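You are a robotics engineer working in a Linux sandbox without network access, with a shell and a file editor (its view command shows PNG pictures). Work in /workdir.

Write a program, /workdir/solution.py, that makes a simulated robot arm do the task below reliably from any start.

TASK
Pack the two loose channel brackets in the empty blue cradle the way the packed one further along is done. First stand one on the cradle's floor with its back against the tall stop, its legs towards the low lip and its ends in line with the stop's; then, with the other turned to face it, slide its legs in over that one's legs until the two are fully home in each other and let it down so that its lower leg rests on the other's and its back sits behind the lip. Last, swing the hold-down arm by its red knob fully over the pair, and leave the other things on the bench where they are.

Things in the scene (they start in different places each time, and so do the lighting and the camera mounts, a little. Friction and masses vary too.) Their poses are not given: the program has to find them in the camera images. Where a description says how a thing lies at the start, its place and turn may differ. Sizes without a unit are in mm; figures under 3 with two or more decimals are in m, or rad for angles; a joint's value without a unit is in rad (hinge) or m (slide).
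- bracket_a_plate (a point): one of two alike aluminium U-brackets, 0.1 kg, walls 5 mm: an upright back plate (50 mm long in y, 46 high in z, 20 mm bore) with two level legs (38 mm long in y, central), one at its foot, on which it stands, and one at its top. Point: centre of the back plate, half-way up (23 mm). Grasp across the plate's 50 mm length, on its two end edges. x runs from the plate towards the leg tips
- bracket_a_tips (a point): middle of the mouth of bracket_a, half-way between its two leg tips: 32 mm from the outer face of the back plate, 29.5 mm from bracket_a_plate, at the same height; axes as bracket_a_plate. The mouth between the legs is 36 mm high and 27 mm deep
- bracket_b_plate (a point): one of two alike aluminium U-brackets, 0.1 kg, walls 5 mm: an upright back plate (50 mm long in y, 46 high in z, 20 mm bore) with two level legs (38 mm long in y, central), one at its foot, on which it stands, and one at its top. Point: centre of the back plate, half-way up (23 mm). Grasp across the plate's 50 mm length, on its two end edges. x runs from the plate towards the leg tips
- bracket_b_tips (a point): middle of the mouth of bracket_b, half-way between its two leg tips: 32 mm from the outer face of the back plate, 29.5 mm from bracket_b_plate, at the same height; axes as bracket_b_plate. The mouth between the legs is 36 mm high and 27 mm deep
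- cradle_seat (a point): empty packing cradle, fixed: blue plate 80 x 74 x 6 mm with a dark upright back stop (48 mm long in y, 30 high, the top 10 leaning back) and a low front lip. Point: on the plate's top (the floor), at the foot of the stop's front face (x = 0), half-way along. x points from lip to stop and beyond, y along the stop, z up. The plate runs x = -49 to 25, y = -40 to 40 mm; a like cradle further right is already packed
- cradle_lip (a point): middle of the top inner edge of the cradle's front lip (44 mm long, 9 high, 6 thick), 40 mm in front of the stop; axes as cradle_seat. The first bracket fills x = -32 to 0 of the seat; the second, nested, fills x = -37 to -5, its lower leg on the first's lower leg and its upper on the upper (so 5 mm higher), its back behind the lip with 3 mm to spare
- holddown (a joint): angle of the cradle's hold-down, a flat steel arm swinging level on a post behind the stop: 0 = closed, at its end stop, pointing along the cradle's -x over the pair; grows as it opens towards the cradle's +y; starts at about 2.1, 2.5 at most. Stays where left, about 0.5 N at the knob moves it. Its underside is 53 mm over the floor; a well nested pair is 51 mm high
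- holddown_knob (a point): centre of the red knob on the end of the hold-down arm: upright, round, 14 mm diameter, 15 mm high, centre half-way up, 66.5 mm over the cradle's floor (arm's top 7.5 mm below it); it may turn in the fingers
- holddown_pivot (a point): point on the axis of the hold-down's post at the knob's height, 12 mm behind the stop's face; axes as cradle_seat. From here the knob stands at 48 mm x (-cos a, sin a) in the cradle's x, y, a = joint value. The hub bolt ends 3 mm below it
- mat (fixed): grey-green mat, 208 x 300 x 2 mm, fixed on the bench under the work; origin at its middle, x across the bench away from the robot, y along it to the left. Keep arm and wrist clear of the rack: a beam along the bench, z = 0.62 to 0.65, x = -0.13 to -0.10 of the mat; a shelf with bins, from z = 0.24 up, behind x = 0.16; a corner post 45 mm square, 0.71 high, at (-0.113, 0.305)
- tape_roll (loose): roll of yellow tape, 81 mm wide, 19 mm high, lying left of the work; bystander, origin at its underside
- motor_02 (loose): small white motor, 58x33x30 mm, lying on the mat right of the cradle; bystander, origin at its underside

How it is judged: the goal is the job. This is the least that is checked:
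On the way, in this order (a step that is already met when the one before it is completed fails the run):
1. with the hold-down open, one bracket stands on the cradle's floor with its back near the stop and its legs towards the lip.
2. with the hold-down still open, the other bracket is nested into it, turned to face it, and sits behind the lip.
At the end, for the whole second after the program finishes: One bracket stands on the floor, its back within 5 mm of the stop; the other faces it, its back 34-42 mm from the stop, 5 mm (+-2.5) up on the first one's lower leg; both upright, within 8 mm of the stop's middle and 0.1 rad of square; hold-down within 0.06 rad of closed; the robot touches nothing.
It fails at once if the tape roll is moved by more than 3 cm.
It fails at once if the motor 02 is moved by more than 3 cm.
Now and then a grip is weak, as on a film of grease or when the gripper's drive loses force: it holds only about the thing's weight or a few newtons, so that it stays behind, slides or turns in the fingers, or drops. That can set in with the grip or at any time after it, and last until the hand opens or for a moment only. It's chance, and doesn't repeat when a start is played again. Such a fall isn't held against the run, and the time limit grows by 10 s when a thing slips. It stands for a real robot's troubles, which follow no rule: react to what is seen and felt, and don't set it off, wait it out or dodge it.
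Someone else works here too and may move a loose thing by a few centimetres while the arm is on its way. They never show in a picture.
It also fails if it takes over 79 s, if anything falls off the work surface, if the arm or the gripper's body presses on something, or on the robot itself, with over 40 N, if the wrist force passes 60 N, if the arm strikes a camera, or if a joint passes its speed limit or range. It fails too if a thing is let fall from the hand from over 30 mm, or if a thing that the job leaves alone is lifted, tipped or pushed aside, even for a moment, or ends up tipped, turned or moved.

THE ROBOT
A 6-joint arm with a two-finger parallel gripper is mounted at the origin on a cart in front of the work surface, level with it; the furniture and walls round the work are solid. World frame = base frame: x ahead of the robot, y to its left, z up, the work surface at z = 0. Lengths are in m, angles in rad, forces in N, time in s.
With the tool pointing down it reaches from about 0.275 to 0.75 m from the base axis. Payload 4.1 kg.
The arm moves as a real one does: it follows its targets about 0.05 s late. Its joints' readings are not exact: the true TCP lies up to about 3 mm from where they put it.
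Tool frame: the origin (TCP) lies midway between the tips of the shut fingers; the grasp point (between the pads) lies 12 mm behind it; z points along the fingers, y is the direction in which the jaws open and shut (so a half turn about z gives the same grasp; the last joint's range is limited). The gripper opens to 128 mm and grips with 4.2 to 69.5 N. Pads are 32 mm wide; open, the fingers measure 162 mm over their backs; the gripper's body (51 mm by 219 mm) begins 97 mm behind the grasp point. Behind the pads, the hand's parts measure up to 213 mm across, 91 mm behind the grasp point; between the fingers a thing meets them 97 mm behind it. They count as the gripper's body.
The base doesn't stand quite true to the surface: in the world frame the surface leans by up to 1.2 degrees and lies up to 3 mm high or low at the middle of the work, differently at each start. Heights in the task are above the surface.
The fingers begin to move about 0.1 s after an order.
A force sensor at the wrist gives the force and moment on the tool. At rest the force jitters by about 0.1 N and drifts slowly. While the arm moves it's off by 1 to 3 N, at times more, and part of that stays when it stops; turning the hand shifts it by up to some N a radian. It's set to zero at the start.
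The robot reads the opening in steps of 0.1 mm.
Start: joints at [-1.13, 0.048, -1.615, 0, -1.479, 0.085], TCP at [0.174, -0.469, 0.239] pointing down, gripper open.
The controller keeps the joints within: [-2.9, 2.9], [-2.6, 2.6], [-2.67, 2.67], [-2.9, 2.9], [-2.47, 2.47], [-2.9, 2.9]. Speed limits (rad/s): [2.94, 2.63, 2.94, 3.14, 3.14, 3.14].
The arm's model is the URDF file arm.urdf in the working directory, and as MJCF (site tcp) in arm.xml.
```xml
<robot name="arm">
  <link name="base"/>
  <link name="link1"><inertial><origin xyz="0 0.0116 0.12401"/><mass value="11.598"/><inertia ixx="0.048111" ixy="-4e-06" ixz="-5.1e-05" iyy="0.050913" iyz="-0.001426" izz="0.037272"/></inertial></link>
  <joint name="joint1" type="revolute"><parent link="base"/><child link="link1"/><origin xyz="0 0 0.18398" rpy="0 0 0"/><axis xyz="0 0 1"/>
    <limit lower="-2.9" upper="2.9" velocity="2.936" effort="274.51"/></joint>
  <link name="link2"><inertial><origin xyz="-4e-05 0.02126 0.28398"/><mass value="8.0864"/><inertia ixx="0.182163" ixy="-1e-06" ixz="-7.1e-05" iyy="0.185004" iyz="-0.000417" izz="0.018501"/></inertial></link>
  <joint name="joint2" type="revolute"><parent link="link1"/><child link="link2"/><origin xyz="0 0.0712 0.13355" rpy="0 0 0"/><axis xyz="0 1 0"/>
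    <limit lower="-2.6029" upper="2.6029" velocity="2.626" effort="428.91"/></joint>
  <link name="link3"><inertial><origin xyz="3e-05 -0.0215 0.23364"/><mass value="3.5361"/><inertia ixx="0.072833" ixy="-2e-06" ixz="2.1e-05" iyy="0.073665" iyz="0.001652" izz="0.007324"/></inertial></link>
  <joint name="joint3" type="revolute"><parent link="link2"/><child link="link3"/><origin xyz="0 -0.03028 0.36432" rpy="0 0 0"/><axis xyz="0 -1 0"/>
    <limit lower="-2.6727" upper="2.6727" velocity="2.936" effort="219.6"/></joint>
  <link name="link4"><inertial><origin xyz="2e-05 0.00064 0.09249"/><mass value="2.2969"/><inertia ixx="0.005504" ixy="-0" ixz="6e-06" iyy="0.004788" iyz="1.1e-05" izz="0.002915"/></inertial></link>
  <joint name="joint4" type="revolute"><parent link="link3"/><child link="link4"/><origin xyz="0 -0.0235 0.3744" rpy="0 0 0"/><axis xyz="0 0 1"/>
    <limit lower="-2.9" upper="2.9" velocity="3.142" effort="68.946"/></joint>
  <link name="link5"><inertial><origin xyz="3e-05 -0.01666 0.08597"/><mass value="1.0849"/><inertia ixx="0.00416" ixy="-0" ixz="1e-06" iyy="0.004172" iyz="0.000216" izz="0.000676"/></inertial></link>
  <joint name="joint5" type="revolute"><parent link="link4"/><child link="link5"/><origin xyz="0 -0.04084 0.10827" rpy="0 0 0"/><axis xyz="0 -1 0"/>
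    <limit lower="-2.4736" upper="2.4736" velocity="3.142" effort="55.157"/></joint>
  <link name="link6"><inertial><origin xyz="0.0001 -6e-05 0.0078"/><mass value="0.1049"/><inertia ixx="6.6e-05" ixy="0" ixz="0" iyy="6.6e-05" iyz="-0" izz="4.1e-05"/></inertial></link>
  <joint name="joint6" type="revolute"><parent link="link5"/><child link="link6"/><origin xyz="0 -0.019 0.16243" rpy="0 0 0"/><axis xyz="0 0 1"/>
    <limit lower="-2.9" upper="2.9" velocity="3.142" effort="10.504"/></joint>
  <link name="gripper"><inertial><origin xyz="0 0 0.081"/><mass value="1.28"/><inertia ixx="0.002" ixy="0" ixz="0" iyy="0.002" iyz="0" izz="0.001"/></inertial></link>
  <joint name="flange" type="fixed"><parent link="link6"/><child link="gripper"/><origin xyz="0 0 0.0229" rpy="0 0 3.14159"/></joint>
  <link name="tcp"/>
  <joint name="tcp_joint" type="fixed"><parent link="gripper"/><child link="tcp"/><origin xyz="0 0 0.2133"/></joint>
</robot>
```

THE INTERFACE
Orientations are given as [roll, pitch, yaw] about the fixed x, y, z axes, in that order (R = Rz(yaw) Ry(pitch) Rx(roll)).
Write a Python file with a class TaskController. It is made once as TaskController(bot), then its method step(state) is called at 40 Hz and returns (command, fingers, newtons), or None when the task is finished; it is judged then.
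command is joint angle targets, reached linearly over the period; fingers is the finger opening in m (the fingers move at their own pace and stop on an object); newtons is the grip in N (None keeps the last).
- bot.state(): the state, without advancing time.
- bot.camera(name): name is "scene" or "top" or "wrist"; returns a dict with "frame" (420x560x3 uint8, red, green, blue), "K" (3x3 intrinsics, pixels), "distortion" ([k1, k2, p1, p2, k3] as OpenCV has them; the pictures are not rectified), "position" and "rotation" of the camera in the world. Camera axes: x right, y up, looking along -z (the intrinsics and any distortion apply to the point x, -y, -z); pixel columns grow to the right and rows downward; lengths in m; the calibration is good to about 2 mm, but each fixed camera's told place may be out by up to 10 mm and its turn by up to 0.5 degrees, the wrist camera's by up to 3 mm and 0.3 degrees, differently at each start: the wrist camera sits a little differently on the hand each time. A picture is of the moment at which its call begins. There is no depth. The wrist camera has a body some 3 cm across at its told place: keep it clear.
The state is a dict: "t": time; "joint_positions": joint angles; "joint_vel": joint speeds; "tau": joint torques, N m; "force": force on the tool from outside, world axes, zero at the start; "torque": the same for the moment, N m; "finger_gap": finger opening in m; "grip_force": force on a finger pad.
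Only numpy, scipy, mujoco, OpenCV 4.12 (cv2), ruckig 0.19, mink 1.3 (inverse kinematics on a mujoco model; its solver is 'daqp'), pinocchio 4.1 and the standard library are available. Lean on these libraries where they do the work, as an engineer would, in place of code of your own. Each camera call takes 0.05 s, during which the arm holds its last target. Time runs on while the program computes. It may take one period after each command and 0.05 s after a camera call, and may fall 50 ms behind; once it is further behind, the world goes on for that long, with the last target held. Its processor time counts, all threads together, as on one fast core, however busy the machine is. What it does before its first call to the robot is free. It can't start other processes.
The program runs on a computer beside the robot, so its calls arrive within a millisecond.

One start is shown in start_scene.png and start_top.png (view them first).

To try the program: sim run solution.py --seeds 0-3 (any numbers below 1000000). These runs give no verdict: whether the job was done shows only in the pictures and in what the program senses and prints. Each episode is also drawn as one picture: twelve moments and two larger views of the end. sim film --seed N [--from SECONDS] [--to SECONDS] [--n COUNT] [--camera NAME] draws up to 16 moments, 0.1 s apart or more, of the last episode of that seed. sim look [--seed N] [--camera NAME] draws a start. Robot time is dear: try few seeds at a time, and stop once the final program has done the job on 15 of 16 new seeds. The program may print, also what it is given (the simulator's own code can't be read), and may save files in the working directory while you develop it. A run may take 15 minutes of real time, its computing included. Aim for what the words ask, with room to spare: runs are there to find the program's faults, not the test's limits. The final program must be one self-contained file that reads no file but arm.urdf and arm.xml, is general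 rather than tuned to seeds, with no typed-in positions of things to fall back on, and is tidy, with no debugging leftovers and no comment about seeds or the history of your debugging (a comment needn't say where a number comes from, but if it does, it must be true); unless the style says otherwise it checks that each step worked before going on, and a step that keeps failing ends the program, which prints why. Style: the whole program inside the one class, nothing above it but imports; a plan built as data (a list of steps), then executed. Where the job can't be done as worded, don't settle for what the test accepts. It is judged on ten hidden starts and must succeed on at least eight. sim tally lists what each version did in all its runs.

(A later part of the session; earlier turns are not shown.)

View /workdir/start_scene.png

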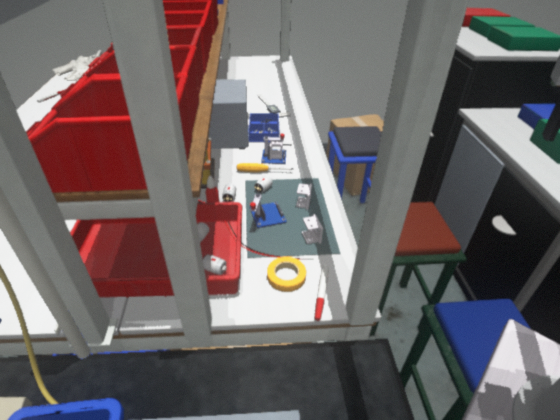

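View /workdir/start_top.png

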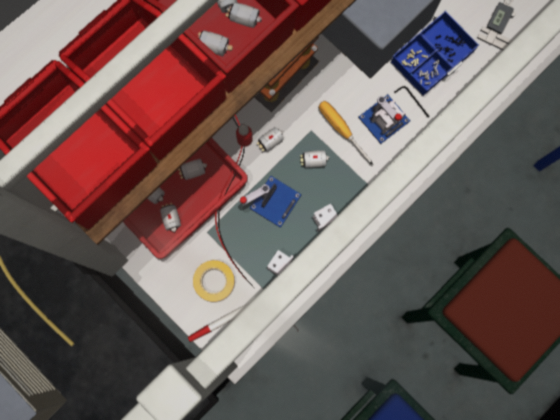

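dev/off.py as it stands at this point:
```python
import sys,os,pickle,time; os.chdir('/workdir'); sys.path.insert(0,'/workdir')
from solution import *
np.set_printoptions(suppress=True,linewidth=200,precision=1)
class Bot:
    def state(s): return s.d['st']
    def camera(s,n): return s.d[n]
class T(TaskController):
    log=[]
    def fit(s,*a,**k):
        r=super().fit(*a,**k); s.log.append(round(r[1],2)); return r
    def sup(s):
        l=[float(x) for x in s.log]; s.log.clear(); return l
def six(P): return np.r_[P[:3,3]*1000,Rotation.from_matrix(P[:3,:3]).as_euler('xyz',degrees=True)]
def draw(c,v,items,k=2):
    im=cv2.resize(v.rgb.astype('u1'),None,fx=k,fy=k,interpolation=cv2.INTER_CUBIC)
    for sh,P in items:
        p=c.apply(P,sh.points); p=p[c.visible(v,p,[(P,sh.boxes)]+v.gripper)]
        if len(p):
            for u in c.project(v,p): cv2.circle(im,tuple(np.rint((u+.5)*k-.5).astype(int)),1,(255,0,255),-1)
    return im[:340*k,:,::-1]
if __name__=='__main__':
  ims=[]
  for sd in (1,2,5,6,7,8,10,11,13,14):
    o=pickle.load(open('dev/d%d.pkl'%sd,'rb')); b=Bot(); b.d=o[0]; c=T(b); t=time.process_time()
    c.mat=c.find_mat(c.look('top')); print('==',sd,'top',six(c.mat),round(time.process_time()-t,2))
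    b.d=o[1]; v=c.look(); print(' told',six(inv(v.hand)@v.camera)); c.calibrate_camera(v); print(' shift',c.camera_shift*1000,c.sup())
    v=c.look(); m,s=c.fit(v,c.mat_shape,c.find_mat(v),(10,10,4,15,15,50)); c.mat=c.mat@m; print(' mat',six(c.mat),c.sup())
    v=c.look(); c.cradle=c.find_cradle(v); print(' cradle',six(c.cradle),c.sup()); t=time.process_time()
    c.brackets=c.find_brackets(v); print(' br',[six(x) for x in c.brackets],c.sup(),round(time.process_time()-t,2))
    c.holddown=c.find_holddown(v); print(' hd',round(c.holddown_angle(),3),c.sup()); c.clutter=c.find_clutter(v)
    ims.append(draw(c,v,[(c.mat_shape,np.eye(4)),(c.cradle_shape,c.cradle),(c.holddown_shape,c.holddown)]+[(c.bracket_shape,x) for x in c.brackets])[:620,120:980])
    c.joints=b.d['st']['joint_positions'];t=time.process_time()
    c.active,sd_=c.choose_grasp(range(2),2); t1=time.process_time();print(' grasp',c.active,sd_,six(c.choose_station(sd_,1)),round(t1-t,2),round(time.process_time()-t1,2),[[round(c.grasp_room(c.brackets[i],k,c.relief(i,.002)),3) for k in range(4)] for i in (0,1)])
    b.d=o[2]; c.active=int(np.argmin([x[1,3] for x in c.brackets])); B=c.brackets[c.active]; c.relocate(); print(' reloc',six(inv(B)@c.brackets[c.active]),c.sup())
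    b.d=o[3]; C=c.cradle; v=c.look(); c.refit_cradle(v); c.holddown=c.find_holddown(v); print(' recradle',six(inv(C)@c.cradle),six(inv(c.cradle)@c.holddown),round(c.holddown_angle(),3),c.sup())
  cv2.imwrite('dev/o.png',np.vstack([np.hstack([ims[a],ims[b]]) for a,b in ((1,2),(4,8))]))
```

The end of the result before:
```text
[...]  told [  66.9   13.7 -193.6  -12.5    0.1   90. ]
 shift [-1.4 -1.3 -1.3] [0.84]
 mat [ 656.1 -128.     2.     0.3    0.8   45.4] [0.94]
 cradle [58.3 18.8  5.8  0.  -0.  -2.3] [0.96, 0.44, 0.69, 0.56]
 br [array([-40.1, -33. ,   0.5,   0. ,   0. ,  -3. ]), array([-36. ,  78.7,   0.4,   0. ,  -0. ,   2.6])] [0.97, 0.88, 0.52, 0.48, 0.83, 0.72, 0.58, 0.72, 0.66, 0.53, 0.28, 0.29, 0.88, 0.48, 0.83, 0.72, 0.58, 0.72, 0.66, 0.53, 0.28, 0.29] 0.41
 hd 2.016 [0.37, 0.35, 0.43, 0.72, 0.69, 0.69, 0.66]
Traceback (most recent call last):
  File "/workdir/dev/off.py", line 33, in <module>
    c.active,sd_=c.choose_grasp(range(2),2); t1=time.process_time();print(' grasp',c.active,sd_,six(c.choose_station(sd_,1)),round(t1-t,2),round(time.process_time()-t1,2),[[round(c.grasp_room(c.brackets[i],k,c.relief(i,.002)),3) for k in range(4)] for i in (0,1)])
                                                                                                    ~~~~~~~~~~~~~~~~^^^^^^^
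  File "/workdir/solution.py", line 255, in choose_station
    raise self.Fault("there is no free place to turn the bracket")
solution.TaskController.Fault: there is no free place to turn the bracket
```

```bash
cd /workdir; sed -i 's/six(c.choose_station(sd_,1)),/0,/' dev/off.py; cat >> dev/off.py <<'E'
  np.set_printoptions(precision=2)
  for x,y in product((-.065,-.02),(-.07,-.03,0.01,.05)):
    for h in (-.95,-.835,-.7,.62,.735,.87):
      q=c.solve(c.hand_pose(x,y,.025,h,c.LEAN),c.joints); print(x,y,h,q,None if q is None else round(c.rack_distance(q),3))
E
python dev/off.py
```

View /workdir/dev/o.png

```text
== 1 top [ 644.5 -119.5    0.     0.     0.    45. ] 0.05
 told [  66.9   13.7 -193.6  -12.5    0.1   90. ]
 shift [-1.4 -1.3 -1.3] [0.84]
 mat [ 656.1 -128.     2.     0.3    0.8   45.4] [0.94]
 cradle [58.3 18.8  5.8  0.  -0.  -2.3] [0.96, 0.44, 0.69, 0.56]
 br [array([-40.1, -33. ,   0.5,   0. ,   0. ,  -3. ]), array([-36. ,  78.7,   0.4,   0. ,  -0. ,   2.6])] [0.97, 0.88, 0.52, 0.48, 0.83, 0.72, 0.58, 0.72, 0.66, 0.53, 0.28, 0.29, 0.88, 0.48, 0.83, 0.72, 0.58, 0.72, 0.66, 0.53, 0.28, 0.29] 0.41
 hd 2.016 [0.37, 0.35, 0.43, 0.72, 0.69, 0.69, 0.66]
 grasp 0 0 0 0.01 0.0 [[0.085, -1, -1, -1], [0.083, -1, -1, -1]]
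 reloc [ 0.   0.1  0.6  0.   0.  -0.2] [0.88]
 recradle [-0.7  0.3 -0.2  0.  -0.   0.1] [  11.9    0.2   -0.     0.    -0.  -116.3] 2.029 [0.81, 0.31, 0.47, 0.48, 0.24, 0.17, 0.27, 0.27]
== 2 top [ 652.5 -127.5    0.     0.     0.    45. ] 0.05
 told [  66.9   13.7 -193.6  -12.5    0.1   90. ]
 shift [-1.9  1.4 -0.5] [0.89]
 mat [ 647.  -127.5    0.5    0.2   -0.7   44.2] [0.95]
 cradle [ 60.8  32.2   6.4   0.   -0.  -11.2] [0.8, 0.44, 0.62, 0.5]
 br [array([-39.6, -42.7,   0.5,   0. ,   0. , -24.1]), array([-41. , 103.4,   0.3,   0. ,   0. ,   9. ])] [0.98, 0.26, 0.86, 0.2, 0.53, 0.3, 0.3, 0.18, 0.21, 0.25, 0.42, 0.48, 0.26, 0.86, 0.2, 0.3, 0.3, 0.18, 0.21, 0.25, 0.42, 0.48] 0.43
 hd 2.13 [0.24, 0.35, 0.37, 0.4, 0.31, 0.46, 0.49, 0.5, 0.56, 0.3]
 grasp 0 0 0 0.01 0.0 [[0.099, 0.012, -1, -1], [0.068, -1, -1, -1]]
 reloc [ 0.1  0.7  0.4  0.   0.  -0.1] [0.92]
Traceback (most recent call last):
  File "/workdir/dev/off.py", line 35, in <module>
    b.d=o[3]; C=c.cradle; v=c.look(); c.refit_cradle(v); c.holddown=c.find_holddown(v); print(' recradle',six(inv(C)@c.cradle),six(inv(c.cradle)@c.holddown),round(c.holddown_angle(),3),c.sup())
                                                                    ~~~~~~~~~~~~~~~^^^
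  File "/workdir/solution.py", line 845, in find_holddown
    raise self.Fault("the hold-down is not to be seen")
solution.TaskController.Fault: the hold-down is not to be seen
```

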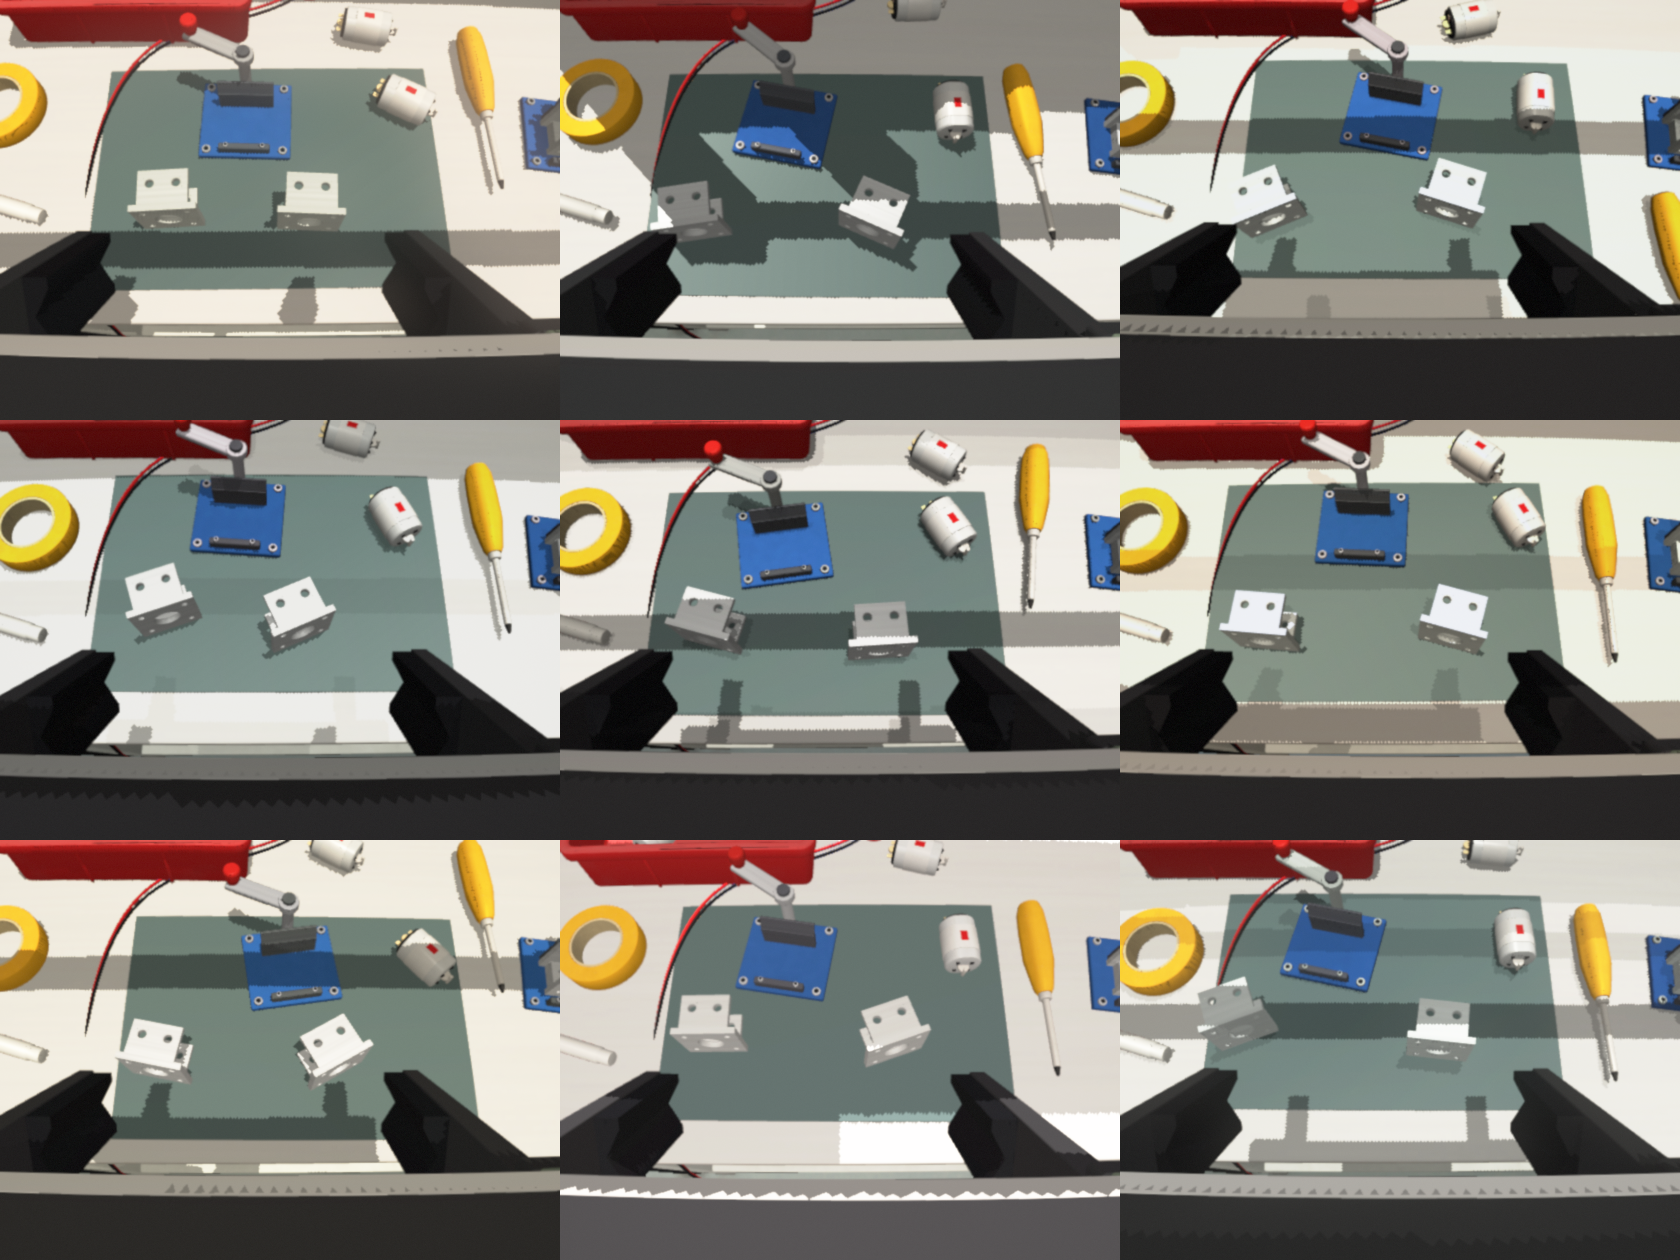

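```bash
cd /workdir; cat > dev/t2.py <<'E'
from off import *
ims=[]
for sd in (1,7,2):
    o=pickle.load(open('dev/d%d.pkl'%sd,'rb')); b=Bot(); b.d=o[0]; c=T(b)
    c.mat=c.find_mat(c.look('top'))
    b.d=o[1]; v=c.look(); c.calibrate_camera(v)
    v=c.look(); m,s=c.fit(v,c.mat_shape,c.find_mat(v),(10,10,4,15,15,50)); c.mat=c.mat@m
    v1=c.look(); c.cradle=c.find_cradle(v1); c.brackets=c.find_brackets(v1); c.holddown=c.find_holddown(v1)
    b.d=o[3]; v=c.look(); c.refit_cradle(v); b.d=o[2]; v2=c.look(); c.active=int(np.argmin([x[1,3] for x in c.brackets])); c.relocate()
    row=[]
    for V,P,z in((v,c.holddown,.059),(v1,c.holddown,.059),(v,c.holddown,.074),(v,c.holddown,.0635),(v2,c.brackets[c.active]@c.pose(.02),.046)):
        g=c.grid((-.065,.015),(-.02,.02),.000125)+(0,0,z)
        im=c.sample(V.rgb,c.project(V,c.apply(P,g))).astype('u1'); im[40::80,::4]=(0,255,0); im[::4,::80]=(0,255,0); row.append(im[:,:,::-1])
    ims.append(np.hstack(row))
cv2.imwrite('dev/o.png',np.vstack(ims))
np.set_printoptions(precision=2); c.joints=b.d['st']['joint_positions']
for x,y in product((-.065,-.02),(-.07,-.03,0.01,.05)):
    for h in (-.95,-.835,-.7,.62,.735,.87):
      q=c.solve(c.hand_pose(x,y,.025,h,c.LEAN),c.joints); print(x,y,h,q,None if q is None else round(c.rack_distance(q),3))
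E
python dev/t2.py
```

View /workdir/dev/o.png

```text
-0.065 -0.07 -0.95 [-0.54  0.29 -2.01 -2.63  0.4   2.35] 0.084
-0.065 -0.07 -0.835 [-0.58  0.31 -2.   -2.51  0.45  2.11] 0.095
-0.065 -0.07 -0.7 [-0.62  0.33 -1.97 -2.44  0.53  1.89] 0.101
-0.065 -0.07 0.62 [-0.7   0.91 -1.08 -2.68  1.45  0.92] 0.049
-0.065 -0.07 0.735 [-0.69  0.98 -0.97 -2.71  1.53  0.86] 0.045
-0.065 -0.07 0.87 [-0.66  1.06 -0.83 -2.75  1.62  0.78] 0.04
-0.065 -0.03 -0.95 [-0.52  0.2  -2.11 -2.63  0.37  2.36] 0.077
-0.065 -0.03 -0.835 [-0.56  0.22 -2.11 -2.49  0.42  2.1 ] 0.089
-0.065 -0.03 -0.7 [-0.6   0.25 -2.08 -2.41  0.5   1.88] 0.101
-0.065 -0.03 0.62 [-0.7   0.8  -1.26 -2.67  1.38  0.89] 0.049
-0.065 -0.03 0.735 [-0.68  0.86 -1.16 -2.71  1.46  0.83] 0.044
-0.065 -0.03 0.87 [-0.66  0.93 -1.05 -2.75  1.54  0.75] 0.037
-0.065 0.01 -0.95 [-0.5   0.11 -2.22 -2.64  0.35  2.39] 0.07
-0.065 0.01 -0.835 [-0.53  0.13 -2.22 -2.49  0.4   2.12] 0.082
-0.065 0.01 -0.7 [-0.58  0.15 -2.19 -2.39  0.48  1.87] 0.096
-0.065 0.01 0.62 [-0.69  0.7  -1.42 -2.66  1.33  0.87] 0.05
-0.065 0.01 0.735 [-0.67  0.75 -1.33 -2.7   1.4   0.81] 0.045
-0.065 0.01 0.87 [-0.65  0.81 -1.23 -2.74  1.47  0.73] 0.037
-0.065 0.05 -0.95 [-0.47  0.02 -2.31 -2.67  0.34  2.44] 0.042
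-0.065 0.05 -0.835 [-0.51  0.03 -2.32 -2.49  0.38  2.15] 0.062
-0.065 0.05 -0.7 [-0.56  0.06 -2.3  -2.39  0.46  1.88] 0.071
-0.065 0.05 0.62 [-0.68  0.61 -1.56 -2.65  1.28  0.85] 0.053
-0.065 0.05 0.735 [-0.66  0.66 -1.48 -2.69  1.34  0.79] 0.047
-0.065 0.05 0.87 [-0.64  0.71 -1.39 -2.74  1.41  0.72] 0.039
-0.02 -0.07 -0.95 [-0.46  0.33 -1.94 -2.74  0.39  2.52] 0.058
-0.02 -0.07 -0.835 [-0.5   0.34 -1.94 -2.59  0.43  2.25] 0.069
-0.02 -0.07 -0.7 [-0.54  0.37 -1.92 -2.48  0.51  2.01] 0.081
-0.02 -0.07 0.62 [-0.64  0.94 -1.03 -2.66  1.44  0.98] 0.032
-0.02 -0.07 0.735 [-0.63  1.01 -0.91 -2.69  1.53  0.92] 0.028
-0.02 -0.07 0.87 [-0.61  1.1  -0.76 -2.73  1.63  0.84] 0.023
-0.02 -0.03 -0.95 [-0.44  0.25 -2.04 -2.75  0.37  2.55] 0.049
-0.02 -0.03 -0.835 [-0.47  0.26 -2.05 -2.58  0.4   2.26] 0.061
-0.02 -0.03 -0.7 [-0.51  0.28 -2.03 -2.46  0.47  2.  ] 0.074
-0.02 -0.03 0.62 [-0.63  0.83 -1.21 -2.65  1.37  0.95] 0.032
-0.02 -0.03 0.735 [-0.62  0.89 -1.11 -2.69  1.45  0.89] 0.026
-0.02 -0.03 0.87 [-0.6   0.96 -0.99 -2.73  1.54  0.81] 0.019
-0.02 0.01 -0.95 [-0.4   0.17 -2.14 -2.77  0.34  2.6 ] 0.039
-0.02 0.01 -0.835 [-0.44  0.18 -2.15 -2.58  0.38  2.29] 0.052
-0.02 0.01 -0.7 [-0.49  0.2  -2.14 -2.45  0.44  2.01] 0.066
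-0.02 0.01 0.62 [-0.62  0.73 -1.38 -2.64  1.31  0.93] 0.034
-0.02 0.01 0.735 [-0.61  0.78 -1.29 -2.68  1.39  0.87] 0.028
-0.02 0.01 0.87 [-0.59  0.85 -1.18 -2.72  1.47  0.79] 0.02
-0.02 0.05 -0.95 [-0.37  0.08 -2.23 -2.81  0.33  2.67] 0.024
-0.02 0.05 -0.835 [-0.41  0.09 -2.24 -2.6   0.36  2.33] 0.04
-0.02 0.05 -0.7 [-0.46  0.11 -2.24 -2.44  0.42  2.03] 0.058
-0.02 0.05 0.62 [-0.61  0.63 -1.52 -2.63  1.26  0.91] 0.039
-0.02 0.05 0.735 [-0.59  0.69 -1.44 -2.67  1.33  0.85] 0.031
-0.02 0.05 0.87 [-0.57  0.75 -1.34 -2.71  1.41  0.78] 0.023
```

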